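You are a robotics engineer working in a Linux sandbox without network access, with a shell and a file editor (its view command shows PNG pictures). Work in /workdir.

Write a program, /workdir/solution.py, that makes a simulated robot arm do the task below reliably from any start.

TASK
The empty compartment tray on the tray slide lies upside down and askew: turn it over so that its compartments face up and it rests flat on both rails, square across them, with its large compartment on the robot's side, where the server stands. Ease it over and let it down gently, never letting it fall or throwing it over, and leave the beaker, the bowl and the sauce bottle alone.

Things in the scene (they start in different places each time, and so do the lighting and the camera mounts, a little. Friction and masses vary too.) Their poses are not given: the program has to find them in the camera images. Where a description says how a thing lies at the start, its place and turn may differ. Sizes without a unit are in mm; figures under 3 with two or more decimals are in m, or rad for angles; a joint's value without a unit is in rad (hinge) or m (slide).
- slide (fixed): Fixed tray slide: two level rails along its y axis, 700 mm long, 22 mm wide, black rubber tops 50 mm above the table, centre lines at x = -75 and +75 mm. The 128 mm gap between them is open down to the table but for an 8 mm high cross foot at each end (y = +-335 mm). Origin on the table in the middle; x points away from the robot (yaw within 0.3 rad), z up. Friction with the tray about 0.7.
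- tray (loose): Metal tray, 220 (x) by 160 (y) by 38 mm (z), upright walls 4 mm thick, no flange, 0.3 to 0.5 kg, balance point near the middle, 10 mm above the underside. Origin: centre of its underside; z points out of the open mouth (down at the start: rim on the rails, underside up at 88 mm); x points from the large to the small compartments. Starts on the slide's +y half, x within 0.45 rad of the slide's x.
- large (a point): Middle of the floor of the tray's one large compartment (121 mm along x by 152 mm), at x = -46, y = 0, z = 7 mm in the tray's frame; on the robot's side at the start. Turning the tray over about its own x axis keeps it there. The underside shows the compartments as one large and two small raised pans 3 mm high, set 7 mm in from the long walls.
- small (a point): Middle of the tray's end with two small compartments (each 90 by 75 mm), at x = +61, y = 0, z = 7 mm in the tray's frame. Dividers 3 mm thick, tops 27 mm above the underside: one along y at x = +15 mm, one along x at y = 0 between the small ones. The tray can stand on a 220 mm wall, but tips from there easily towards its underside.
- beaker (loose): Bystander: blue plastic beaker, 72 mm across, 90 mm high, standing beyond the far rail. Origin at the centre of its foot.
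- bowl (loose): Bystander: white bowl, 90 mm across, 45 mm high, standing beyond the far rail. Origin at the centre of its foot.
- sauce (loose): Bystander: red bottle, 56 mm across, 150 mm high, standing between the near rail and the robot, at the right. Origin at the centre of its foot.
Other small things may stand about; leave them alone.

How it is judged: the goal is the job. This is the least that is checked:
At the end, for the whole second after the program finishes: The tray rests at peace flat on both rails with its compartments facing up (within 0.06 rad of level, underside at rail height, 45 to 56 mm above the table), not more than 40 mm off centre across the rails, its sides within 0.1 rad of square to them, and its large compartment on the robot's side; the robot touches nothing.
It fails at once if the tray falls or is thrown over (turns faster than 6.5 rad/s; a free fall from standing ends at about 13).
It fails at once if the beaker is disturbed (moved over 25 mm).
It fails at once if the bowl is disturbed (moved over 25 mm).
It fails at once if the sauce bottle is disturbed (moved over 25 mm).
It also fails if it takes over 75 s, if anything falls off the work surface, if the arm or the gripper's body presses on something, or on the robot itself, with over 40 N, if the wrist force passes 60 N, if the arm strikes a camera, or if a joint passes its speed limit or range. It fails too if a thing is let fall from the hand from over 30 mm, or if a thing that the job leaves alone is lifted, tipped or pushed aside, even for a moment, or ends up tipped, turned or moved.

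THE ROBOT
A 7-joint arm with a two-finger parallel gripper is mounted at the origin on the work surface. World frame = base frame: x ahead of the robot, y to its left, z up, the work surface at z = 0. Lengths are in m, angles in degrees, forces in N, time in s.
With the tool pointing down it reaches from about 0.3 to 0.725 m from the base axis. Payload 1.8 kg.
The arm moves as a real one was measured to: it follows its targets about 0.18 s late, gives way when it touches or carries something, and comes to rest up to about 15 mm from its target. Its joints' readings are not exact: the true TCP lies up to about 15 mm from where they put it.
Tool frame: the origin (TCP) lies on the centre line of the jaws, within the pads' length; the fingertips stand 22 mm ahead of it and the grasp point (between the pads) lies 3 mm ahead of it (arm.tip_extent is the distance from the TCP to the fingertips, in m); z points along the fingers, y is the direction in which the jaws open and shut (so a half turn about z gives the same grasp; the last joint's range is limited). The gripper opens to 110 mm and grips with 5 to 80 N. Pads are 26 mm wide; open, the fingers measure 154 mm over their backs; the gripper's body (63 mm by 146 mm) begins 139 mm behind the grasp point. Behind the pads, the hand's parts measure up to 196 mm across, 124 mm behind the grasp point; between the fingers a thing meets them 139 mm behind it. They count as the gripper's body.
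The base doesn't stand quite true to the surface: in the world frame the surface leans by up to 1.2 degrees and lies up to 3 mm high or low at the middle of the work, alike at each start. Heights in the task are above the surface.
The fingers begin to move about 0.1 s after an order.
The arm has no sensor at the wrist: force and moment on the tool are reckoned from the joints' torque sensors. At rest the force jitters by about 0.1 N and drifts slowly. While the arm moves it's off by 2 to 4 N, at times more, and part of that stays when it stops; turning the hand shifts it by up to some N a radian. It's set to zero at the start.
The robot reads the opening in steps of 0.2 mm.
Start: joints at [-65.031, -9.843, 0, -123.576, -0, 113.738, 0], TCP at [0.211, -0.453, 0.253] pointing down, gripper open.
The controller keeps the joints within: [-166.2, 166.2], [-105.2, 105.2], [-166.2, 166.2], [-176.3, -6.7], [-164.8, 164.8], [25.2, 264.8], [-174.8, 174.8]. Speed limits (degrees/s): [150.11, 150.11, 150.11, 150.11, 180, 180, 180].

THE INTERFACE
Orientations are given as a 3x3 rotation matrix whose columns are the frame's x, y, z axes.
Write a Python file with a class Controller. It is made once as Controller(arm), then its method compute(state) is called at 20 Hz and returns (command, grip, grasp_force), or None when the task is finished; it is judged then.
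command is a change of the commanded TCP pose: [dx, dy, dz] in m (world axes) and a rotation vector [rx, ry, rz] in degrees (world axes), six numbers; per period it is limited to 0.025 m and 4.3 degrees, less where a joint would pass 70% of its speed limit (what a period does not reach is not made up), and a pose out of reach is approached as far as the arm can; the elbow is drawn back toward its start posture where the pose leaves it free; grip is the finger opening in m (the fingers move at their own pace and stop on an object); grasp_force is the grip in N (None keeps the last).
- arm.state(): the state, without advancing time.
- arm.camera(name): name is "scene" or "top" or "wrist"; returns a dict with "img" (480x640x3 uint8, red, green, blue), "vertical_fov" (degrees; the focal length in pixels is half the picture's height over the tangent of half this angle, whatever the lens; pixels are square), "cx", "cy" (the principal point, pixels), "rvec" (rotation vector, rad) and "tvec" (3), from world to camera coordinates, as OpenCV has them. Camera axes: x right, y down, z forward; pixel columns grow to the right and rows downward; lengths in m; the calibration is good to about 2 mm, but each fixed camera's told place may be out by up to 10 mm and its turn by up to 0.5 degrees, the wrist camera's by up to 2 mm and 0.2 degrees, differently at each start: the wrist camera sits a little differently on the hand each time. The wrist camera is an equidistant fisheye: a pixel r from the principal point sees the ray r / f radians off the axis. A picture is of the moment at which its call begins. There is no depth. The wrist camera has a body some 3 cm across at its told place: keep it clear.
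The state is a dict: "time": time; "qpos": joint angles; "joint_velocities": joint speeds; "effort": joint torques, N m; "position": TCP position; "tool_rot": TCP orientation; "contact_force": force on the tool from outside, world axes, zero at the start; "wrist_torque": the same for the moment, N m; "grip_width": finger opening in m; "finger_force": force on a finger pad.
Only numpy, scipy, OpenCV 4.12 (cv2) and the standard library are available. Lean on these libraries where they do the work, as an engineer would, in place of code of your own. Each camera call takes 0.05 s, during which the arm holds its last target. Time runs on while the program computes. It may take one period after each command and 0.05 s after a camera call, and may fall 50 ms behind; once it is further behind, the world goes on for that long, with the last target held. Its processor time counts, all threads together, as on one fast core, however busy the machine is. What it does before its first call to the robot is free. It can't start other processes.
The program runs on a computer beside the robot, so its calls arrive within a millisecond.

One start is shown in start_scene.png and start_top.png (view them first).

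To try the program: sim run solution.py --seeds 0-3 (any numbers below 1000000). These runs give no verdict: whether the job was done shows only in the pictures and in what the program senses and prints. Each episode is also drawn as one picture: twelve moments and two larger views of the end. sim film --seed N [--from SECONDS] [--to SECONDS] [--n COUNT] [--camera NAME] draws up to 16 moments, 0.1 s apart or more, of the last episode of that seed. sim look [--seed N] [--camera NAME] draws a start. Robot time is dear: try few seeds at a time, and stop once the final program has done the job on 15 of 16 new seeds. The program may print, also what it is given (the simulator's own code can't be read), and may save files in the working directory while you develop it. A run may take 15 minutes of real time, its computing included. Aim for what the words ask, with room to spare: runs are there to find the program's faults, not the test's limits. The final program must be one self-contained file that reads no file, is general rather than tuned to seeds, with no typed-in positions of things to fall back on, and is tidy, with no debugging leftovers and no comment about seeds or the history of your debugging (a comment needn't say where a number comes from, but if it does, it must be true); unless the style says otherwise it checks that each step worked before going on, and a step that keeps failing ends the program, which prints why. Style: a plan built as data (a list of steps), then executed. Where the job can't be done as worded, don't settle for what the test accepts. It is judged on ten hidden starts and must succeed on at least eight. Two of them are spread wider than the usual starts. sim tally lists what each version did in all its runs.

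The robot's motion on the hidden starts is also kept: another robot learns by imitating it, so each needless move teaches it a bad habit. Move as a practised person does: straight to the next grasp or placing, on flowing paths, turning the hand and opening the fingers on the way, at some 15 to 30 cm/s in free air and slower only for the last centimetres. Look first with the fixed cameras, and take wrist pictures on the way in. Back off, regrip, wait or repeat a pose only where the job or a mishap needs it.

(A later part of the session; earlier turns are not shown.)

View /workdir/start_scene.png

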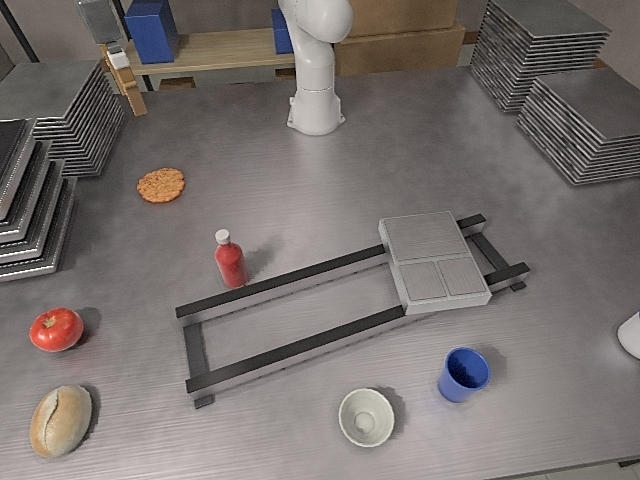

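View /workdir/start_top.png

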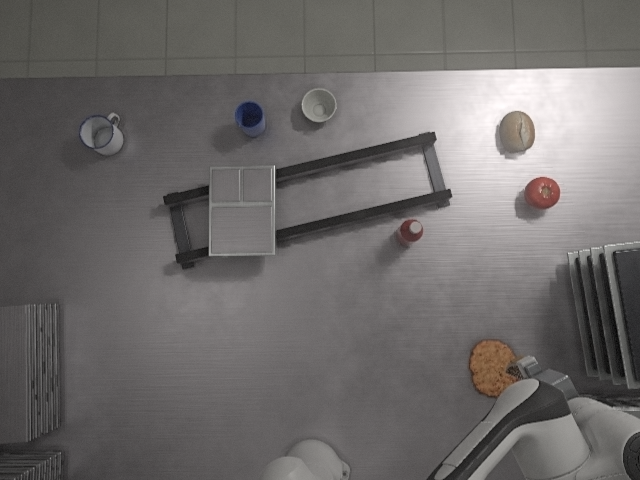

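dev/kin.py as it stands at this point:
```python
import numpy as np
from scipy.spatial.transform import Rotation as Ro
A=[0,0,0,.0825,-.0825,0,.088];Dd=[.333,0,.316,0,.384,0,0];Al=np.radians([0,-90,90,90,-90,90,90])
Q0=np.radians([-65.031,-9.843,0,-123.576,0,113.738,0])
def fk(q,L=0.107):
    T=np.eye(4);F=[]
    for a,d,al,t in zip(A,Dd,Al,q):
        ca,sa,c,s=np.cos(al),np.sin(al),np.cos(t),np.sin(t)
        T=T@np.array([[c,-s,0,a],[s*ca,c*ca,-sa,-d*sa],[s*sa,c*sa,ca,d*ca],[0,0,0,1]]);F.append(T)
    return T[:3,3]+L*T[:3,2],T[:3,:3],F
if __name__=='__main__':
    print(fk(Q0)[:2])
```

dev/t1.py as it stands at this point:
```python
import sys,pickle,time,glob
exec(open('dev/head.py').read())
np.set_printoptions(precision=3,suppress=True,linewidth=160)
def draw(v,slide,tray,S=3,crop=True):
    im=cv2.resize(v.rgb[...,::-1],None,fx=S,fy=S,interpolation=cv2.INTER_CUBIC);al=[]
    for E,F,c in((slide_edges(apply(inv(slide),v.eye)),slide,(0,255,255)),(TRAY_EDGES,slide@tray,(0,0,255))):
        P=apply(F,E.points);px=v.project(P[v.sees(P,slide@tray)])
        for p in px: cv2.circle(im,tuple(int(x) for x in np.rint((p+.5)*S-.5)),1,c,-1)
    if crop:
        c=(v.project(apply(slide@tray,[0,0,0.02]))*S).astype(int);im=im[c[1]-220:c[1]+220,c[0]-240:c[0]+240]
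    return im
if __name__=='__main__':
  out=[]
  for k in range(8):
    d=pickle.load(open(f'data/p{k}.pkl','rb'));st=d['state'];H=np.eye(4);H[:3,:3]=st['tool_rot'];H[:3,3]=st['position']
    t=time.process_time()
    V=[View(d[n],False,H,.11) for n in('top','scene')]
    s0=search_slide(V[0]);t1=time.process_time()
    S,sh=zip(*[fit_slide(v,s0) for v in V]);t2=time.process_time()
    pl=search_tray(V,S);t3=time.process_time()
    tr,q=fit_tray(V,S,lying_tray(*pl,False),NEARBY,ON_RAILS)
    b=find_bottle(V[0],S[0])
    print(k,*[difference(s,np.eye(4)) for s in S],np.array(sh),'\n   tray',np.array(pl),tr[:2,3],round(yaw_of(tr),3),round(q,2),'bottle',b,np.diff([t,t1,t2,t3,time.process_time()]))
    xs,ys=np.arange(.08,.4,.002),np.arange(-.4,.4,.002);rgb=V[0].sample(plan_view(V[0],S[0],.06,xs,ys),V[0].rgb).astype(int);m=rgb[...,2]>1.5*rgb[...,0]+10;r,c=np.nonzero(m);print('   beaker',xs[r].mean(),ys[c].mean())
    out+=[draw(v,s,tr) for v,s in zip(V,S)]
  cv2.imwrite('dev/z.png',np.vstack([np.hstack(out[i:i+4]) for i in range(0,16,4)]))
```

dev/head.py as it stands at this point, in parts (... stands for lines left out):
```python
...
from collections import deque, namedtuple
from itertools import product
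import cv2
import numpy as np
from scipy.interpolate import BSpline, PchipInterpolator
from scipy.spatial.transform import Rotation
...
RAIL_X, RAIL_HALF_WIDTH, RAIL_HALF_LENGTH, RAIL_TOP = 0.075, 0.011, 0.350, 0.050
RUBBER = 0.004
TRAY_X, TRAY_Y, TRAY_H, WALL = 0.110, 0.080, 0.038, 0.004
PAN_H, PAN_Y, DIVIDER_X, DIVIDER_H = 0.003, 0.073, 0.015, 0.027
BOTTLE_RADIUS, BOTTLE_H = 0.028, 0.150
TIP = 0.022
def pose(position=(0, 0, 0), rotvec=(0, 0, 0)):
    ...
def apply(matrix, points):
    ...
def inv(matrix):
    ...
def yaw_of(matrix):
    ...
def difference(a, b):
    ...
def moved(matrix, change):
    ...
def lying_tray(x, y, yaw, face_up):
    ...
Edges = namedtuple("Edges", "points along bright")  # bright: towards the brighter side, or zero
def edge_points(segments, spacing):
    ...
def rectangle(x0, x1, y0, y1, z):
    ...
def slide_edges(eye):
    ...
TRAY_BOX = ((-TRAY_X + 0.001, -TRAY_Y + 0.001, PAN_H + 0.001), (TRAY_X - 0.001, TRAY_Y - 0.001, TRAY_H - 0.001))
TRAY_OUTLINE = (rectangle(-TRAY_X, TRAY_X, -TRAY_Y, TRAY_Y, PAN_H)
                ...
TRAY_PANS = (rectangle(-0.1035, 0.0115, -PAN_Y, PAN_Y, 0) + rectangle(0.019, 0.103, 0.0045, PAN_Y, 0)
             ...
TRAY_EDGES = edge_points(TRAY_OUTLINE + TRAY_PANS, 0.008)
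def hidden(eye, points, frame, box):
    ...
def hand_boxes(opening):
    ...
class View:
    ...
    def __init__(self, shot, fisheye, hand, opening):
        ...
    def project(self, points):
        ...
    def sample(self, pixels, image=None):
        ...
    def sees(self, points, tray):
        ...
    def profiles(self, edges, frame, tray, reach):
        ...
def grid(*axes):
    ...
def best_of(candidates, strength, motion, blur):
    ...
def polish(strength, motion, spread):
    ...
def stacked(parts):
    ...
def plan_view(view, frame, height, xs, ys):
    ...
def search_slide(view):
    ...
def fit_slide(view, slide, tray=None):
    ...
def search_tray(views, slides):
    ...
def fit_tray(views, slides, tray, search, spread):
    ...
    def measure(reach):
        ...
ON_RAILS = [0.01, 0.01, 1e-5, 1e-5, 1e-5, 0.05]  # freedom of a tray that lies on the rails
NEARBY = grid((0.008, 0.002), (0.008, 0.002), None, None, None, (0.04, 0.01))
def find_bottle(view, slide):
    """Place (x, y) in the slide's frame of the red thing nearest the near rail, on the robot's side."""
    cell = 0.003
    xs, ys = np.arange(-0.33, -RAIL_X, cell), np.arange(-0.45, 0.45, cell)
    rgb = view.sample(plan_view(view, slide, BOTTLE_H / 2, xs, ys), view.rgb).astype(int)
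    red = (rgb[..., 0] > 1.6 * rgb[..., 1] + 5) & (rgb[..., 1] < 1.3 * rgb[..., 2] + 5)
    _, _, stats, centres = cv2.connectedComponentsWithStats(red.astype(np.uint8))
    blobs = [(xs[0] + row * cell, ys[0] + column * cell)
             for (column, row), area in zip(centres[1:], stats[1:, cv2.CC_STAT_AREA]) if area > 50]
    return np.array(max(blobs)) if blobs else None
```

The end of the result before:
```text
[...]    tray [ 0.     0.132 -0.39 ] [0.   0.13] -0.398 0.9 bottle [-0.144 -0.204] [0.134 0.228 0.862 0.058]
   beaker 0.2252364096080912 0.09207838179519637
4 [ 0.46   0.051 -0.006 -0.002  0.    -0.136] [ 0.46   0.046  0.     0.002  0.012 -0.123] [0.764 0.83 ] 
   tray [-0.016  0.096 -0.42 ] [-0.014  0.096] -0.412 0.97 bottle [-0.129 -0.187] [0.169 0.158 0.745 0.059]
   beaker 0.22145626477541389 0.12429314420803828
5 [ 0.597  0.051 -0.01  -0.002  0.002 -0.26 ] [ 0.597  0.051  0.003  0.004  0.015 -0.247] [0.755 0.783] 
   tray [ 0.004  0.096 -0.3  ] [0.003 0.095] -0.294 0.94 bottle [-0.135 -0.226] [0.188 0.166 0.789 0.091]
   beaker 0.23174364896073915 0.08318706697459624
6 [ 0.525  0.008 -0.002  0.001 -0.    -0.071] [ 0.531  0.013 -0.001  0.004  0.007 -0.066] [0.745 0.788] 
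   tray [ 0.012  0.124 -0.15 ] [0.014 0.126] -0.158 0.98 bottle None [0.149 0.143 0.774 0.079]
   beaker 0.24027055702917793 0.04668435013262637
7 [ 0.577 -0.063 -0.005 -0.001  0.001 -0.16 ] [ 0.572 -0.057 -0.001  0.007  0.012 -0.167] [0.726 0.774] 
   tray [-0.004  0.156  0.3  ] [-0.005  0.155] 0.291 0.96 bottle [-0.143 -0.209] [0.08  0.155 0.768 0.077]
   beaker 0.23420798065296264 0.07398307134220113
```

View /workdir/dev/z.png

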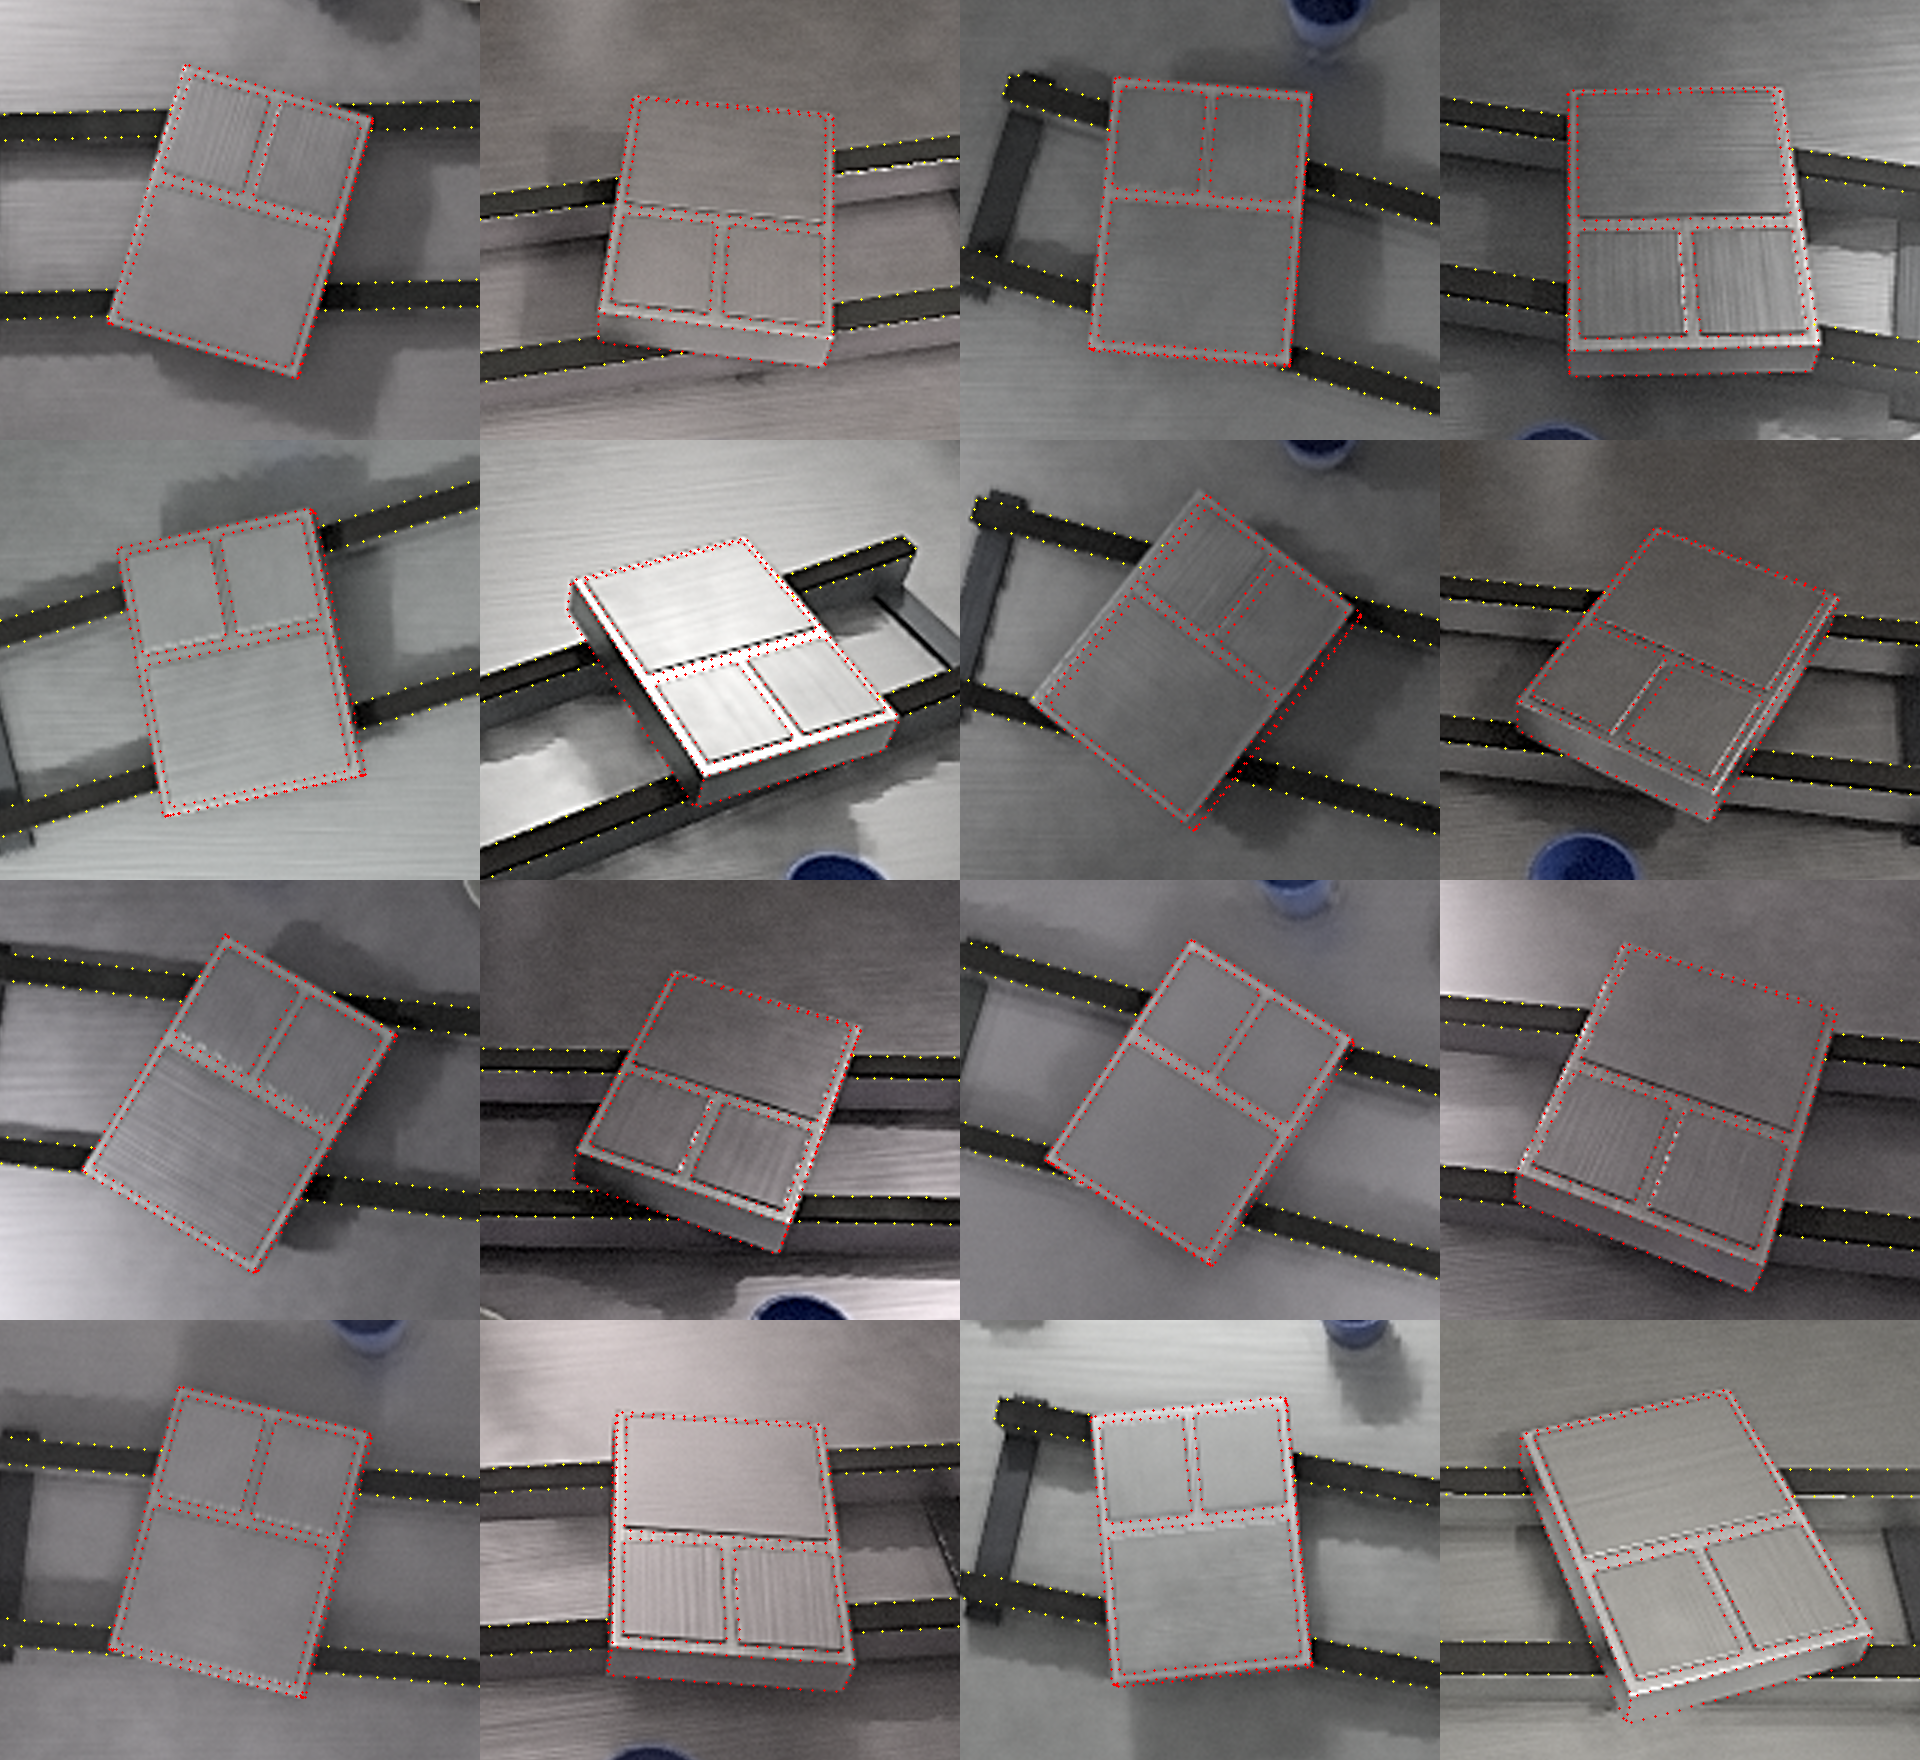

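```bash
cd /workdir; cat > dev/plan.py <<'E'


# ---------------------------------------------------------------- planning

DEPTH = 0.026  # how far the fingertips reach in past the tray's wall
BELOW, ABOVE = 0.008, 0.012  # room between the tray and the open jaws
RUN_IN = 0.040  # straight last stretch along the fingers
SHOULDER, TCP_TO_WRIST, WRIST_OFFSET, FULL_REACH = (0, 0, 0.333), 0.326, 0.088, 0.719

# Where along its long wall the tray is held, how far the hand is swung sideways about the
# jaws' axis, and how steeply it points down when it picks the tray up and when it lets it down.
Grasp = namedtuple("Grasp", "shift swing pick_tilt place_tilt")


def hand_on_tray(grasp):
    """Pose of the tool in the tray's frame, with the tray lying along the fingers."""
    tips = pose((grasp.shift, TRAY_Y - DEPTH, TRAY_H / 2), (np.pi / 2, 0, 0))
    return tips @ pose(rotvec=(0, grasp.swing, 0)) @ pose((0, 0, -TIP))


def tipped(tray, angle, face_up):
    """The lying tray with its held (+y) wall raised by angle, turning on its far edge."""
    pivot = (0, -PAN_Y, 0) if face_up else (0, -TRAY_Y, TRAY_H)
    return tray @ pose(pivot, (angle if face_up else -angle, 0, 0)) @ pose(np.negative(pivot))


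def span(grasp, slant, height):
    """Jaw opening that spans a surface of the given height, lying at slant to the fingers."""
    return height / np.cos(slant) + (DEPTH + 0.013 * abs(np.sin(grasp.swing))) * np.tan(slant)


def cradle(grasp, tray, angle, face_up, room=(0, 0)):
    """Hand pose and opening that keep the held edge of the tipped tray on the lower finger.

    The hand keeps its tilt whatever the tray's angle; room is left below and above the tray.
    """
    tilt = grasp.place_tilt if face_up else grasp.pick_tilt
    slant = tilt - angle
    aligned = tipped(tray, tilt, face_up)
    hand = aligned @ hand_on_tray(grasp)
    if face_up:
        edge, up = (0, PAN_Y, 0), hand[:3, 1]
        width = max(TRAY_H, span(grasp, slant, DIVIDER_H) - (TRAY_Y - PAN_Y) * np.tan(slant))
    else:
        edge, up = (0, TRAY_Y, TRAY_H), -hand[:3, 1]
        width = span(grasp, slant, TRAY_H)
    opening = width + sum(room)
    hand[:3, 3] += apply(tipped(tray, angle, face_up), edge) - apply(aligned, edge)
    hand[:3, 3] += up * ((opening - TRAY_H) / 2 - room[0])
    return hand, opening


def entry(grasp, tray):
    return cradle(grasp, tray, 0, False, (BELOW, ABOVE))


def hand_outline():
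    """Points on the hand and wrist (tool frame, jaws shut), and how each moves with the opening."""
    rows = []
    for side, x in product((-1, 1), (-1, 0, 1)):
        rows += [(0.014 * x, side * np.interp(z, (-0.1, -0.045), (0.043, 0.022)), z, side / 2)
                 for z in np.linspace(-0.136, TIP, 12)]
        rows += [(0.032 * x, side * y, z, 0) for y, z in product((0.04, 0.073), np.linspace(-0.215, -0.136, 6))]
    for turn, z in product(np.arange(12) * np.pi / 6, np.linspace(-0.40, -0.22, 10)):
        rows.append((0.052 * np.cos(turn), 0.052 * np.sin(turn), z, 0))
    rows = np.array(rows)
    return rows[:, :3], np.outer(rows[:, 3], (0, 1, 0))


HAND_POINTS, HAND_SPREAD = hand_outline()


def clearances(hand, opening, bottle):
    """Room between the hand, posed in the slide's frame, and the rails and the bottle."""
    x, y, z = apply(hand, HAND_POINTS + opening * HAND_SPREAD).T

    def gap(sideways, upwards):
        return (np.hypot(np.maximum(sideways, 0), np.maximum(upwards, 0))
                + np.minimum(np.maximum(sideways, upwards), 0)).min()

    radial = np.hypot(x - bottle[0], y - bottle[1])
    return (gap(np.abs(np.abs(x) - RAIL_X) - RAIL_HALF_WIDTH, z - RAIL_TOP),
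            gap(radial - BOTTLE_RADIUS, z - BOTTLE_H))


def spare_reach(hand):
    """How much further the arm could stretch, with the hand at this pose in the world."""
    x, y, z = apply(inv(hand), SHOULDER)
    return FULL_REACH - np.hypot(np.hypot(x, y) - WRIST_OFFSET, z + TCP_TO_WRIST)


def choose_grasp(slide, tray, goal, bottle):
    """The plainest grasp that keeps clear of the rails and the bottle and within easy reach."""
    def shortfall(hand, opening):
        rails, sauce = np.min([clearances(hand @ pose((0, 0, -back)), opening, bottle) for back in (0, RUN_IN)], 0)
        return (max(0.018 - rails, 0) + max(0.030 - sauce, 0) + 0.5 * max(0.040 - spare_reach(slide @ hand), 0))

    def pick_cost(grasp):
        return shortfall(*entry(grasp, tray)) + 0.010 * grasp.pick_tilt

    def place_cost(grasp):
        return shortfall(*cradle(grasp, goal, 0, True, (BELOW, ABOVE))) + 0.010 * grasp.place_tilt

    options = []
    for shift, swing in product(np.arange(-3, 4) * 0.012, np.arange(-2, 3) * 0.14):
        pick, pick_tilt = min((pick_cost(Grasp(shift, swing, t, 0)), t) for t in np.radians((32, 38, 44)))
        place, place_tilt = min((place_cost(Grasp(shift, swing, 0, t)), t) for t in np.radians((26, 32, 38)))
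        options.append((pick + place + 4 * shift ** 2 + 0.015 * abs(swing), Grasp(shift, swing, pick_tilt, place_tilt)))
    return min(options)[1]
E
cat > dev/t2.py <<'E'
import time
exec(open('dev/head.py').read()+open('dev/plan.py').read())
np.set_printoptions(precision=3,suppress=True,linewidth=160)
r=np.random.default_rng(0)
for k in range(50):
    w=1 if k<25 else 1.3
    U=lambda a,b:(a+b)/2+(b-a)/2*w*r.choice([r.uniform(-1,1),-1,1])
    sl=pose((U(.45,.6),U(-.13,.13),0),(0,0,np.clip(U(-.3,.3),-.33,.33)));tr=lying_tray(U(-.015,.015),U(.09,.16),np.clip(U(-.42,.42),-.48,.48),False);b=(U(-.15,-.13),U(-.24,-.175))
    goal=lying_tray(0,b[1]+.028+.035+.08,0,True)
    t=time.time();g=choose_grasp(sl,tr,goal,b);t=time.time()-t
    h,o=entry(g,tr);h2,o2=cradle(g,goal,0,True,(BELOW,ABOVE))
    print(sl[:2,3],round(yaw_of(sl),2),tr[:2,3],round(yaw_of(tr),2),np.array(b),'|',np.r_[g[0]*1000,np.degrees(g[1:])].round(),np.array([*np.min([clearances(h@pose((0,0,-z)),o,b) for z in(0,.04)],0),spare_reach(sl@h),clearances(h2,o2,b)[0],spare_reach(sl@h2),o,o2]),round(t,2))
E
python3 dev/t2.py
```

```text
[ 0.45  -0.119] -0.29 [0.015 0.16 ] 0.42 [-0.131 -0.175] | [-24.   8.  44.  38.] [0.015 0.153 0.263 0.017 0.308 0.1   0.071] 0.15
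[0.45 0.06] -0.19 [0.015 0.09 ] -0.42 [-0.148 -0.175] | [12.  0. 44. 26.] [0.022 0.038 0.459 0.025 0.131 0.098 0.059] 0.11
[ 0.6  -0.13] -0.3 [0.015 0.16 ] -0.42 [-0.13 -0.24] | [12.  0. 44. 26.] [0.022 0.125 0.278 0.025 0.093 0.098 0.059] 0.1
[0.6  0.13] 0.3 [-0.015  0.09 ] -0.42 [-0.132 -0.199] | [24. -8. 44. 38.] [0.015 0.04  0.203 0.017 0.086 0.1   0.071] 0.11
[0.45 0.13] 0.3 [0.015 0.09 ] -0.04 [-0.13  -0.237] | [ 0.  0. 32. 26.] [0.038 0.073 0.262 0.035 0.254 0.081 0.059] 0.11
[ 0.6   -0.106] 0.3 [0.005 0.16 ] 0.42 [-0.15 -0.24] | [-24.   0.  44.  32.] [0.016 0.226 0.041 0.026 0.279 0.098 0.064] 0.1
[0.45 0.13] 0.3 [-0.015  0.156] -0.42 [-0.15 -0.24] | [24. -8. 44. 38.] [0.015 0.118 0.378 0.017 0.218 0.1   0.071] 0.09
[0.512 0.13 ] 0.26 [0.007 0.16 ] 0.42 [-0.133 -0.175] | [-24.   0.  44.  32.] [0.014 0.179 0.16  0.026 0.206 0.098 0.064] 0.1
[0.45 0.13] 0.19 [-0.015  0.146] 0.42 [-0.15 -0.24] | [-12.   0.  44.  26.] [0.022 0.214 0.239 0.025 0.239 0.098 0.059] 0.08
[0.6  0.13] 0.3 [0.015 0.143] -0.42 [-0.15  -0.175] | [12.  0. 44. 26.] [0.022 0.07  0.255 0.025 0.111 0.098 0.059] 0.1
[ 0.502 -0.13 ] 0.3 [-0.008  0.152] -0.32 [-0.13 -0.24] | [24.  0. 38. 32.] [0.019 0.087 0.242 0.026 0.332 0.089 0.064] 0.09
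[ 0.571 -0.13 ] -0.3 [0.015 0.09 ] -0.42 [-0.138 -0.175] | [12.  0. 44. 26.] [0.022 0.033 0.293 0.025 0.086 0.098 0.059] 0.09
[0.511 0.13 ] 0.3 [-0.015  0.091] -0.42 [-0.15  -0.194] | [24. -8. 44. 38.] [0.015 0.048 0.292 0.017 0.154 0.1   0.071] 0.09
[0.6   0.095] -0.3 [-0.015  0.09 ] 0.42 [-0.13  -0.184] | [-12.   8.  32.  32.] [0.018 0.103 0.189 0.024 0.047 0.082 0.065] 0.11
[ 0.582 -0.13 ] 0.3 [-0.01   0.152] 0.42 [-0.15  -0.175] | [-12.   0.  44.  26.] [0.018 0.187 0.052 0.025 0.286 0.098 0.059] 0.09
[ 0.6   -0.093] 0.1 [0.015 0.16 ] 0.42 [-0.13  -0.206] | [-24.   8.  44.  38.] [0.015 0.166 0.09  0.017 0.28  0.1   0.071] 0.1
[0.529 0.125] -0.3 [0.008 0.09 ] -0.42 [-0.15  -0.175] | [12.  0. 44. 38.] [0.018 0.036 0.405 0.038 0.051 0.098 0.069] 0.1
[ 0.6  -0.13] -0.3 [-0.015  0.16 ] -0.42 [-0.135 -0.214] | [24. -8. 44. 38.] [0.015 0.096 0.252 0.017 0.052 0.1   0.071] 0.09
[ 0.581 -0.13 ] 0.3 [0.015 0.095] 0.31 [-0.13 -0.24] | [-12.   8.  44.  32.] [0.017 0.137 0.052 0.024 0.332 0.1   0.065] 0.11
[0.45  0.055] 0.3 [-0.015  0.096] -0.42 [-0.13 -0.24] | [24. -8. 44. 38.] [0.015 0.068 0.335 0.017 0.264 0.1   0.071] 0.1
[0.477 0.13 ] 0.3 [0.015 0.09 ] 0.42 [-0.133 -0.24 ] | [-24.   8.  44.  38.] [0.015 0.152 0.202 0.017 0.336 0.1   0.071] 0.1
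[0.45 0.13] -0.05 [0.015 0.14 ] 0.42 [-0.15  -0.175] | [-24.   8.  44.  38.] [0.015 0.159 0.299 0.017 0.225 0.1   0.071] 0.12
[ 0.6  -0.13] 0.3 [-0.015  0.142] 0.42 [-0.136 -0.175] | [ 0.  8. 44. 32.] [0.022 0.146 0.059 0.031 0.31  0.1   0.065] 0.1
[ 0.577 -0.13 ] -0.3 [-0.015  0.154] -0.42 [-0.13 -0.19] | [24. -8. 44. 38.] [0.015 0.073 0.273 0.017 0.064 0.1   0.071] 0.09
[ 0.6   -0.028] -0.3 [-0.015  0.12 ] -0.42 [-0.131 -0.175] | [36.  0. 44. 38.] [0.017 0.041 0.316 0.014 0.041 0.098 0.069] 0.11
[ 0.428 -0.169] -0.33 [-0.019  0.128] 0.48 [-0.127 -0.217] | [-12.   0.  44.  26.] [0.02  0.182 0.216 0.025 0.268 0.098 0.059] 0.1
[ 0.623 -0.169] -0.29 [0.019 0.171] 0.48 [-0.153 -0.165] | [-24.   8.  38.  38.] [0.003 0.18  0.048 0.017 0.153 0.09  0.071] 0.11
[ 0.563 -0.11 ] 0.14 [-0.019  0.079] 0.01 [-0.153 -0.175] | [ 0.  0. 32. 26.] [0.031 0.067 0.101 0.035 0.232 0.081 0.059] 0.11
[ 0.581 -0.169] -0.33 [0.008 0.171] -0.48 [-0.153 -0.201] | [24.  0. 44. 32.] [0.019 0.107 0.294 0.026 0.096 0.098 0.064] 0.09
[0.428 0.169] -0.33 [-0.019  0.092] 0.24 [-0.13 -0.25] | [ 0.  0. 32. 26.] [0.027 0.121 0.385 0.035 0.118 0.081 0.059] 0.1
[ 0.588 -0.169] -0.19 [-0.019  0.079] 0.48 [-0.127 -0.25 ] | [-12.   0.  44.  26.] [0.019 0.175 0.047 0.025 0.165 0.098 0.059] 0.09
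[0.428 0.169] 0.18 [-0.006  0.171] -0.48 [-0.153 -0.165] | [24. -8. 44. 38.] [0.017 0.076 0.422 0.017 0.142 0.1   0.071] 0.11
[0.594 0.169] 0.33 [0.019 0.171] 0.48 [-0.153 -0.165] | [-36.   0.  44.  26.] [0.007 0.208 0.052 0.014 0.135 0.098 0.059] 0.1
[ 0.623 -0.025] 0.33 [0.017 0.088] -0.19 [-0.127 -0.18 ] | [ 0.  0. 32. 26.] [0.032 0.03  0.086 0.035 0.206 0.081 0.059] 0.1
[ 0.623 -0.169] 0.33 [0.019 0.079] 0.48 [-0.153 -0.25 ] | [-24.  16.  44.  38.] [ 0.01   0.15  -0.024  0.007  0.334  0.101  0.072] 0.09
[0.623 0.094] -0.26 [-0.019  0.141] 0.48 [-0.137 -0.25 ] | [-12.   0.  44.  32.] [0.02  0.216 0.113 0.038 0.046 0.098 0.064] 0.11
[ 0.563 -0.169] -0.33 [-0.019  0.079] 0.48 [-0.153 -0.165] | [-12.   0.  44.  26.] [0.02  0.16  0.091 0.025 0.11  0.098 0.059] 0.09
[0.531 0.169] 0.33 [-0.013  0.171] 0.48 [-0.153 -0.25 ] | [-12.   0.  44.  26.] [0.016 0.252 0.127 0.025 0.196 0.098 0.059] 0.11
[ 0.623 -0.169] 0.33 [0.019 0.098] -0.48 [-0.153 -0.24 ] | [12.  0. 44. 26.] [0.02  0.086 0.126 0.025 0.236 0.098 0.059] 0.11
[0.526 0.169] -0.33 [-0.019  0.171] 0.48 [-0.153 -0.226] | [-12.   0.  44.  32.] [0.02  0.233 0.21  0.038 0.053 0.098 0.064] 0.11
[ 0.623 -0.169] -0.33 [-0.019  0.13 ] -0.48 [-0.153 -0.25 ] | [36.  0. 44. 26.] [0.007 0.102 0.269 0.014 0.053 0.098 0.059] 0.11
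[ 0.623 -0.169] -0.33 [-0.019  0.118] 0.48 [-0.153 -0.165] | [-12.   0.  44.  26.] [0.02  0.177 0.048 0.025 0.053 0.098 0.059] 0.11
[ 0.428 -0.169] -0.33 [0.019 0.134] -0.48 [-0.136 -0.171] | [12.  0. 44. 26.] [0.02  0.059 0.419 0.025 0.222 0.098 0.059] 0.12
[0.513 0.169] 0.33 [0.003 0.079] -0.07 [-0.133 -0.25 ] | [ 0.  0. 32. 26.] [0.04  0.055 0.216 0.035 0.197 0.081 0.059] 0.12
[ 0.428 -0.169] 0.22 [0.019 0.079] -0.07 [-0.14  -0.184] | [ 0.  0. 32. 26.] [0.036 0.07  0.148 0.035 0.402 0.081 0.059] 0.14
[0.597 0.003] -0.33 [0.019 0.105] 0.48 [-0.127 -0.25 ] | [-36.   0.  44.  26.] [0.007 0.196 0.12  0.014 0.091 0.098 0.059] 0.15
[0.623 0.051] -0.18 [0.019 0.079] -0.48 [-0.127 -0.237] | [12.  0. 44. 26.] [0.02  0.064 0.297 0.025 0.038 0.098 0.059] 0.12
[0.623 0.012] -0.26 [0.019 0.079] -0.48 [-0.153 -0.226] | [12.  0. 44. 32.] [0.02  0.065 0.301 0.038 0.047 0.098 0.064] 0.09
[ 0.623 -0.169] -0.33 [-0.019  0.079] -0.48 [-0.153 -0.25 ] | [36.  0. 44. 26.] [0.007 0.067 0.259 0.014 0.053 0.098 0.059] 0.1
[0.623 0.145] -0.33 [0.019 0.171] -0.48 [-0.145 -0.165] | [ 0. 16. 44. 38.] [0.002 0.095 0.296 0.025 0.032 0.101 0.072] 0.09
```

```bash
cd /workdir; cat >> dev/head.py <<'E'


def fit_from_wrist(view, slide, tray, lying, doubt):
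    """Slide and tray as the wrist camera sees them, searched for within doubt of the guess.

    A lying tray is fitted together with the rails; a held one only hides parts of them.
    Returns the slide, the tray in the slide's frame and the share of edges found.
    """
    def measure(reach):
        placed = slide @ tray
        strength, motion = view.profiles(slide_edges(apply(inv(slide), view.eye)), slide, placed, reach)
        motion[:, 3:] += np.cross(slide[:3, 3] - placed[:3, 3], motion[:, :3])
        parts = [(strength, np.hstack([motion, 0 * motion]))]
        if lying:
            strength, motion = view.profiles(TRAY_EDGES, placed, placed, reach)
            parts.append((strength, np.hstack([motion, motion @ np.kron(np.eye(2), slide[:3, :3])])))
        return stacked(parts)

    def shifted(change):
        return moved(slide @ tray, change[:6]) @ inv(tray)

    axis = (doubt, doubt / 6)
    strength, motion = measure(round(20 + 1000 * doubt))
    slide = shifted(best_of(grid(axis, axis if lying else None, axis, None, None, None),
                            strength, motion[:, :6], 60 * doubt))
    spread = [0.01, 0.01 if lying else 0.001, 0.01, 0.01, 0.01, 0.01, 0.002, 0.002, 1e-5, 1e-5, 1e-5, 0.01]
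    for reach in (7, 4):
        change, share = polish(*measure(reach), spread)
        slide, tray = shifted(change), moved(tray, change[6:])
    return slide, tray, share
E
cat >> dev/plan.py <<'E'


def ease(x):
    x = np.clip(x, 0, 1)
    return x * x * (3 - 2 * x)


def approach_path(start, target, opening, bottle):
    """The lowest smooth curve (slide frame) from the start into the jaws' place that clears the bottle."""
    end, back = target[:3, 3], -target[:3, 2]
    turn = difference(start, target)[3:]

    def curve(rise):
        over = end + 1.5 * RUN_IN * back + (0, 0, rise)
        midway = (start[:3, 3] + over) / 2
        midway[2] = max(midway[2], min(start[2, 3], over[2]) + rise / 3)
        points = [start[:3, 3], midway, over, end + 1.5 * RUN_IN * back, end + 0.8 * RUN_IN * back, end]
        spline = BSpline([0, 0, 0, 0, 0.55, 0.78, 1, 1, 1, 1], points, 3)
        return lambda s: moved(target, np.r_[spline(s) - end, turn * (1 - min(s / 0.7, 1)) ** 1.5])

    def room(path):
        return min(clearances(path(s), opening, bottle)[1] - 0.030 * (1 - ease((s - 0.4) / 0.3))
                   for s in np.linspace(0.1, 0.9, 25))

    paths = [curve(rise) for rise in np.arange(0.05, 0.27, 0.03)]
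    return max(paths, key=lambda path: min(room(path), 0.020))


def swing_path(start, end, held):
    """Hand poses (slide frame) that roll the tray from pose start to pose end, swinging under the hand."""
    far_edge, near_edge = (0, -TRAY_Y, TRAY_H / 2), (0, TRAY_Y, TRAY_H / 2)
    rolls = [np.arctan2(p[2, 1], p[2, 2]) % (2 * np.pi) for p in (start, end)]

    def path(s):
        def between(a, b):
            return a + s * (b - a)

        yaw = yaw_of(start) + ease(s / 0.8) * (yaw_of(end) - yaw_of(start))
        tray = pose(rotvec=(0, 0, yaw)) @ pose(rotvec=(between(*rolls), 0, 0))
        tray[:2, 3] = (between(apply(start, near_edge), apply(end, near_edge)) - apply(tray, near_edge))[:2]
        height = between(apply(start, far_edge), apply(end, far_edge))[2] + 0.030 * np.sin(np.pi * s)
        tray[2, 3] = height - apply(tray, far_edge)[2]
        return tray @ held

    return path


def timing(path, speed, turn_rate, ramp):
    """Duration of a path, and its parameter as a function of time, starting and ending at rest."""
    marks = np.linspace(0, 1, 41)
    poses = [path(s) for s in marks]
    steps = np.array([difference(b, a) for a, b in zip(poses, poses[1:])])
    spans = np.hypot(np.linalg.norm(steps[:, :3], axis=1) / [speed(p) for p in poses[1:]],
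                     np.linalg.norm(steps[:, 3:], axis=1) / turn_rate)
    clock = np.r_[0, np.cumsum(spans + 1e-5)]
    progress = PchipInterpolator(clock, marks)
    duration = clock[-1] + ramp

    def run_up(t):
        x = np.clip(t / ramp, 0, 1)
        return ramp * x ** 3 * (1 - x / 2) + max(t - ramp, 0)

    return duration, lambda t: float(progress(np.clip(run_up(t) - run_up(t - clock[-1]), 0, clock[-1])))
E
cat > dev/ctl.py <<'E'


# ---------------------------------------------------------------- doing

PERIOD, LAG = 0.05, 0.18
LIGHT_GRIP, FIRM_GRIP, FORCE_LIMIT = 8.0, 60.0, 25.0

# act is a generator that yields once per period; check returns what is wrong, or None.
Step = namedtuple("Step", "name act check tries")


class Mishap(Exception):
    pass


class Controller:
    def __init__(self, arm):
        self.arm = arm
        self.state = self.hand = self.wanted = self.command = None
        self.slide = self.tray = self.goal = self.bottle = self.grasp = None
        self.frame = self.easing = None
        self.opening, self.force = 0.110, LIGHT_GRIP
        self.trim, self.trimming = np.zeros(6), True
        self.history = deque(maxlen=12)
        self.plan = [
            Step("find the slide and the tray", self.survey, self.check_survey, 3),
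            Step("reach round the tray's edge", self.reach, self.check_reach, 2),
            Step("tip the tray up and clamp it", self.tip_up, self.check_held, 1),
            Step("swing the tray over", self.swing, self.check_held, 1),
            Step("let the tray down", self.let_down, self.check_released, 1),
            Step("withdraw", self.withdraw, self.check_released, 1),
        ]
        self.running = self.execute()

    def execute(self):
        for step in self.plan:
            for _ in range(step.tries):
                try:
                    yield from step.act()
                    problem = step.check()
                except Mishap as mishap:
                    problem = str(mishap)
                if problem is None:
                    break
                print(f"{step.name}: {problem}")
            else:
                print(f"Stopped: could not {step.name}.")
                return
        print("Done.")

    def compute(self, state):
        self.state = state
        self.hand = self.hand_of(state)
        if self.command is None:
            self.wanted = self.command = self.hand
        if next(self.running, "finished") == "finished":
            return None
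        return self.servo(), self.opening, self.force

    @staticmethod
    def hand_of(state):
        hand = pose(state["position"])
        hand[:3, :3] = state["tool_rot"]
        return hand

    def servo(self):
        """The command towards the wanted pose, trimmed for what the arm has been falling short by."""
        now = self.state["time"]
        self.history.append((now, self.wanted))
        times = [t for t, _ in self.history]
        errors = np.array([difference(wanted, self.hand) for _, wanted in self.history])
        error = np.array([np.interp(now - LAG, times, column) for column in errors.T])
        if self.trimming:
            limit = np.repeat((0.025, 0.06), 3)
            self.trim = np.clip(self.trim + 2.0 * PERIOD * error, -limit, limit)
        change = difference(moved(self.wanted, self.trim), self.command)
        change /= max(1, np.linalg.norm(change[:3]) / 0.024, np.linalg.norm(change[3:]) / np.radians(4.2))
        self.command = moved(self.command, change)
        return np.r_[change[:3], np.degrees(change[3:])]

    def look(self, name):
        state = self.arm.state()
        return View(self.arm.camera(name), name == "wrist", self.hand_of(state), state["grip_width"])

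    def follow(self, path, speed, turn_rate=1.0, ramp=0.4, aim=None):
        """Move along a path in the slide's frame, yielding its parameter each period.

        aim() gives the world pose where the path should end by the latest pictures; the hand is
        eased over to it on the way.
        """
        duration, progress = timing(path, speed, turn_rate, ramp)
        frame, end = self.slide, self.slide @ path(1)
        offset = eased = difference(self.wanted, frame @ path(0))
        elapsed, last = 0, self.state["time"] - PERIOD
        while elapsed < duration:
            elapsed += min(self.state["time"] - last, 1.5 * PERIOD)
            last = self.state["time"]
            s = progress(elapsed)
            eased = eased + 0.35 * ((difference(aim(), end) if aim else 0) - eased)
            offset = offset + 0.35 * (eased - offset)
            self.wanted = moved(frame @ path(s), offset)
            if np.linalg.norm(self.state["contact_force"]) > FORCE_LIMIT:
                raise Mishap("the hand met something")
            yield s

    def wait(self, done, patience):
        deadline = self.state["time"] + patience
        while not done() and self.state["time"] < deadline:
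            yield

    def miss(self):
        return np.linalg.norm(difference(self.wanted, self.hand)[:3])

    def survey(self):
        views = [self.look("top"), self.look("scene")]
        rough = search_slide(views[0])
        slides = [fit_slide(view, rough)[0] for view in views]
        tray = lying_tray(*search_tray(views, slides), False)
        slides, shares = zip(*(fit_slide(view, slide, tray) for view, slide in zip(views, slides)))
        self.tray, share = fit_tray(views, slides, tray, NEARBY, ON_RAILS)
        self.slide = moved(slides[0], difference(slides[1], slides[0]) / 2)
        self.bottle = find_bottle(views[0], slides[0])
        self.confidence = min(*shares, share)
        yield

    def check_survey(self):
        if self.confidence < 0.6:
            return "the slide and the tray do not show clearly"
        if self.bottle is None:
            return "the bottle does not show"

    def reach(self):
        self.goal = lying_tray(0, max(self.bottle[1] + BOTTLE_RADIUS + 0.045 + TRAY_Y, -0.04), 0, True)
        self.grasp = choose_grasp(self.slide, self.tray, self.goal, self.bottle)
        target, self.opening = entry(self.grasp, self.tray)
        path = approach_path(inv(self.slide) @ self.wanted, target, self.opening, self.bottle)

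        def speed(hand):
            return np.interp(np.linalg.norm(hand[:3, 3] - target[:3, 3]), (0.02, 0.14), (0.07, 0.32))

        def aim():
            return self.slide @ entry(self.grasp, self.tray)[0]

        distances, self.sighted = [0.20, 0.11, 0.06], False
        for _ in self.follow(path, speed, 1.3, aim=aim):
            if distances and np.linalg.norm(difference(aim(), self.hand)[:3]) < distances[0]:
                distances.pop(0)
                self.sight(self.tray, True)
            yield
        self.wanted = aim()
        yield from self.wait(lambda: self.miss() < 0.003, 1.5)

    def sight(self, tray, lying):
        slide, tray, share = fit_from_wrist(self.look("wrist"), self.slide, tray, lying,
                                            0.009 if self.sighted else 0.030)
        if share > 0.6:
            self.slide, self.sighted = slide, True
            if lying:
                self.tray = tray

    def check_reach(self):
        if not self.sighted:
            return "the wrist camera does not show the tray"
        if self.miss() > 0.006:
            return "the hand did not get to the tray's edge"

    def tip_up(self):
        grasp = self.grasp

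        def jaws(s):
            room = (BELOW * (1 - ease(s / 0.2)), ABOVE * (1 - s))
            return cradle(grasp, self.tray, grasp.pick_tilt * max(s - 0.1, 0) / 0.9, False, room)

        for s in self.follow(lambda s: jaws(s)[0], lambda hand: 0.11):
            self.opening = jaws(s)[1]
            yield
        self.opening = 0
        for force in np.linspace(LIGHT_GRIP, FIRM_GRIP, 8):
            self.force = force
            yield

    def check_held(self):
        if not TRAY_H - 0.006 < self.state["grip_width"] < TRAY_H + 0.005:
            return "the tray is not lying between the fingers"

    def swing(self):
        held = hand_on_tray(self.grasp)
        end = pose((0, 0, 0.002)) @ tipped(self.goal, self.grasp.place_tilt, True)
        path = swing_path(tipped(self.tray, self.grasp.pick_tilt, False), end, held)
        marks, self.sighted = [0.6, 0.85], False
        for s in self.follow(path, lambda hand: 0.25, 0.9, 0.6, lambda: self.slide @ end @ held):
            if marks and s > marks[0]:
                marks.pop(0)
                self.sight(inv(self.slide) @ self.hand_of(self.arm.state()) @ inv(held), False)
            yield
        yield from self.wait(lambda: self.miss() < 0.004, 0.5)

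    def let_down(self):
        grasp = self.grasp

        def jaws(s):
            room = (BELOW * ease((s - 0.8) / 0.2), ABOVE * s)
            return cradle(grasp, self.goal, grasp.place_tilt * max(1 - s / 0.9, 0), True, room)

        self.force = LIGHT_GRIP
        for s in self.follow(lambda s: jaws(s)[0], lambda hand: 0.07):
            self.opening = jaws(s)[1]
            yield
        yield from self.wait(lambda: self.miss() < 0.003, 0.5)

    def check_released(self):
        if self.state["finger_force"] > 2:
            return "the fingers still touch the tray"

    def withdraw(self):
        start = inv(self.slide) @ self.wanted

        def path(s):
            return pose((0, 0, 0.04 * max(2 * s - 1, 0) ** 2)) @ start @ pose((0, 0, -0.07 * s))

        for _ in self.follow(path, lambda hand: 0.16, ramp=0.3):
            yield
        yield from self.wait(lambda: self.miss() < 0.005, 0.5)
E
cat > dev/log.py <<'E'

import pickle,time as _t,os
np.set_printoptions(precision=4,suppress=True,linewidth=170)
_C=Controller
class Controller(_C):
    def __init__(s,arm):
        s.log=[];s.shots=[];s.cur=''
        class A:
            def state(_): return arm.state()
            def camera(_,n):
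                st=arm.state();c=arm.camera(n);s.shots.append(dict(name=n,shot=c,state=st,slide=s.slide,tray=s.tray,grasp=s.grasp,goal=s.goal,step=s.cur));return c
        _C.__init__(s,A())
        def wrap(st):
            def act():
                s.cur=st.name;print(f'{s.state["time"]:.2f} {st.name} w={s.state["grip_width"]:.4f} F={s.state["contact_force"].round(1)}');yield from st.act()
            return st._replace(act=act)
        s.plan[:]=[wrap(x) for x in s.plan]
    def sight(s,*a):
        o=s.slide;t=_t.process_time();r=_C.sight(s,*a);print(f'  {s.state["time"]:.2f} sight',difference(s.slide@s.tray,o@s.tray),s.sighted,round(_t.process_time()-t,3));return r
    def compute(s,st):
        r=_C.compute(s,st)
        s.log.append(dict(st=st,wanted=s.wanted,command=s.command,open=s.opening,force=s.force,trim=s.trim,step=s.cur))
        if r is None:
            if EXTRA:
                for n in('top','scene','wrist'): s.arm.camera(n)
            key=f"{s.shots[0]['shot']['tvec'][0]:.4f}"
            print('log',key,s.grasp and np.round(s.grasp,3),'slide',difference(s.slide,np.eye(4)),'tray',s.tray[:2,3],round(yaw_of(s.tray),3),s.bottle)
            pickle.dump(dict(log=s.log,shots=[{**x,'grasp':x['grasp'] and tuple(x['grasp'])} for x in s.shots]),open(f'/workdir/logs/{key}.pkl','wb'))
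        return r
EXTRA=True
E
cat > dev/build.sh <<'E'
cd /workdir; cat dev/head.py dev/plan.py dev/ctl.py > solution.py; cat solution.py dev/log.py > dev/logged.py
E
mkdir -p logs; sed -i 's/1.6 \* rgb\[..., 1\] + 5/1.4 * rgb[..., 1] + 5/' dev/head.py; sh dev/build.sh; python3 dev/t1.py | grep -o 'bottle[^]]*'
cat > dev/t3.py <<'E'
import sys;sys.path[:0]=['.','dev']
from solution import *
from kin import fk,Q0
np.set_printoptions(precision=3,suppress=True,linewidth=160)
def track(q,poses):
    Q=[];E=0
    for H in poses:
        for it in range(3):
            p,R,F=fk(q,.326);M=pose(p);M[:3,:3]=R;e=difference(H,M)
            J=np.array([np.r_[np.cross(T[:3,2],p-T[:3,3]),T[:3,2]] for T in F]).T
            Ji=J.T@np.linalg.inv(J@J.T+1e-4*np.eye(6));q=q+Ji@e+(np.eye(7)-Ji@J)@(Q0-q)*.02
        Q.append(q);E=max(E,np.linalg.norm(e[:3]))
    return np.array(Q),E
r=np.random.default_rng(1)
p,R,_=fk(Q0,.326);H0=pose(p);H0[:3,:3]=R
for k in range(24):
    U=lambda a,b:(a+b)/2+(b-a)/2*r.choice([r.uniform(-1,1),-1,1])
    sl=pose((U(.45,.6),U(-.13,.13),0),(0,0,U(-.3,.3)));tr=lying_tray(U(-.015,.015),U(.09,.16),U(-.45,.45),False);b=(U(-.15,-.13),U(-.24,-.175))
    goal=lying_tray(0,max(b[1]+.028+.045+.08,-.04),0,True);g=choose_grasp(sl,tr,goal,b);h,o=entry(g,tr)
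    P=approach_path(inv(sl)@H0,h,o,b);d,pr=timing(P,lambda H:np.interp(np.linalg.norm(H[:3,3]-h[:3,3]),(.02,.14),(.07,.32)),1.3,.4)
    A=[P(pr(t)) for t in np.arange(0,d,.05)];cl=np.min([clearances(a,o,b) for a in A],0)
    B=[cradle(g,tr,a,False)[0] for a in np.linspace(0,g.pick_tilt,25)]
    S=swing_path(tipped(tr,g.pick_tilt,False),tipped(goal,g.place_tilt,True),hand_on_tray(g));d2,pr=timing(S,lambda h:.25,.9,.6)
    C=[S(pr(t)) for t in np.arange(0,d2,.05)]+[cradle(g,goal,a,True)[0] for a in np.linspace(g.place_tilt,0,25)]
    Q,E=track(Q0,[sl@x for x in A+B+C]);Q=np.degrees(Q)
    print(sl[:2,3],round(yaw_of(sl),2),round(yaw_of(tr),2),round(d,1),round(d2,1),cl,Q.min(0).round(),Q.max(0).round(),np.abs(np.diff(Q,axis=0)).max().round(1)*20,round(E,4))
E
python3 dev/t3.py
```

```text
bottle [-0.134 -0.178
bottle [-0.139 -0.24 
bottle [-0.15  -0.222
bottle [-0.144 -0.203
bottle [-0.13  -0.188
bottle [-0.132 -0.23 
bottle [-0.138 -0.188
bottle [-0.142 -0.211
[0.6  0.13] 0.27 -0.45 3.8 2.9 [0.015 0.055] [ -65.  -25.    0. -140.  -60.   87.  -34.] [ 30.  47.  43. -84.  57. 143.  49.] 72.0 0.0
[0.45 0.13] 0.3 0.23 3.9 3.2 [0.024 0.056] [ -65.  -66.   -0. -131.  -17.   90.  -50.] [ -28.   35.  113. -107.   35.  116.   27.] 86.0 0.0
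[0.594 0.13 ] 0.3 0.11 4.0 3.2 [0.029 0.056] [ -65.  -14.    0. -128.  -65.   85.  -36.] [ 29.  53.  40. -80.  34. 114.  56.] 58.0 0.0
[ 0.6  -0.13] -0.3 0.31 3.5 3.2 [0.022 0.069] [ -65.  -10.    0. -124.  -55.   81.  -38.] [ 14.  52.  34. -79.  35. 114.  51.] 58.0 0.0
[0.45 0.13] 0.3 0.32 3.9 2.9 [0.019 0.066] [ -65.  -58.   -0. -140.  -10.   91.  -55.] [ -25.   29.  110. -113.   39.  128.   28.] 62.0 0.0
[0.6   0.038] -0.3 -0.45 3.7 2.8 [0.019 0.066] [ -65.  -27.    0. -141.  -43.   77.  -40.] [ 23.  56.  37. -62.  91. 160.  49.] 108.0 0.0
[ 0.6  -0.13] -0.3 0.45 3.4 3.0 [0.013 0.066] [ -65.  -10.    0. -124.  -54.   80.  -38.] [ 15.  51.  30. -65.  23. 114.  53.] 62.0 0.0
[0.575 0.085] -0.2 -0.09 3.8 3.1 [0.019 0.058] [ -65.  -25.    0. -140.  -47.   73.  -52.] [ 29.  56.  39. -67.  74. 135.  53.] 72.0 0.0
[ 0.45 -0.13] -0.3 -0.45 3.0 3.0 [0.013 0.057] [ -65.  -27.    0. -155.  -57.   84.  -50.] [   4.   37.   41. -107.   79.  136.   63.] 70.0 0.0
[ 0.599 -0.063] 0.3 -0.11 3.5 3.2 [0.034 0.084] [ -65.  -10.   -0. -126.  -78.   94.  -42.] [  4.  46.  37. -88.  33. 118.  58.] 66.0 0.0
[0.45 0.13] -0.08 -0.19 3.6 2.9 [0.023 0.048] [ -65.  -38.   -0. -154.  -49.   71.  -50.] [ 32.  46.  61. -90.  79. 136.  66.] 86.0 0.0
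[0.6  0.13] 0.3 -0.45 3.7 3.0 [0.013 0.05 ] [ -65.  -19.    0. -138.  -65.   86.  -34.] [ 33.  51.  40. -82.  50. 137.  49.] 64.0 0.0
[0.526 0.13 ] 0.3 -0.45 3.7 3.0 [0.013 0.029] [ -65.  -26.    0. -139.  -65.   83.  -43.] [ 30.  43.  45. -97.  60. 134.  58.] 64.0 0.0
[ 0.6  -0.13] -0.3 0.45 3.5 3.0 [0.019 0.053] [ -65.  -10.    0. -124.  -55.   81.  -35.] [ 14.  52.  33. -76.  25. 114.  51.] 54.0 0.0
[0.48 0.13] 0.3 -0.45 3.8 3.0 [0.013 0.063] [ -65.  -37.    0. -150.  -62.   81.  -48.] [  31.   41.   56. -102.   75.  137.   62.] 68.0 0.0
[ 0.6  -0.13] -0.3 0.31 3.4 3.1 [0.021 0.062] [ -65.  -10.    0. -124.  -54.   80.  -38.] [ 16.  54.  31. -75.  29. 114.  50.] 56.0 0.0
[0.6  0.13] -0.3 0.06 3.8 2.7 [0.022 0.031] [ -65.  -29.   -0. -139.  -46.   74.  -46.] [ 33.  58.  42. -60.  74. 149.  57.] 88.0 0.0
[0.579 0.13 ] -0.3 0.45 4.0 2.8 [0.011 0.053] [ -65.  -21.    0. -135.  -46.   77.  -34.] [ 29.  49.  46. -76.  44. 137.  62.] 68.0 0.0
[0.6   0.045] -0.3 -0.45 3.7 2.8 [0.018 0.069] [ -65.  -28.    0. -142.  -43.   76.  -40.] [ 24.  57.  37. -61.  93. 161.  49.] 110.0 0.0
[ 0.45 -0.08] 0.02 0.45 3.5 3.0 [0.019 0.076] [ -80.  -62.   -0. -138.  -34.   90.  -54.] [ -35.   26.  112. -108.   27.  125.   39.] 140.0 0.0001
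[ 0.45 -0.13] 0.06 0.22 3.3 3.2 [0.019 0.073] [ -65.  -24.    0. -143.  -70.   78.  -54.] [ -7.  42.  79. -88.  26. 126.  69.] 226.0 0.0005
[0.6  0.13] -0.07 -0.45 3.7 2.8 [0.006 0.056] [ -65.  -28.    0. -141.  -47.   78.  -39.] [ 31.  58.  38. -61.  79. 151.  46.] 96.0 0.0
[ 0.6   -0.106] 0.3 -0.45 3.2 3.0 [0.019 0.085] [ -65.  -10.   -0. -127.  -82.  103.  -37.] [   1.   33.   32. -102.   36.  120.   57.] 66.0 0.0
[ 0.589 -0.13 ] 0.3 -0.45 3.2 2.7 [0.008 0.031] [ -65.  -10.    0. -124.  -60.   84.  -30.] [  2.  46.  28. -75.  22. 114.  39.] 54.0 0.0
```

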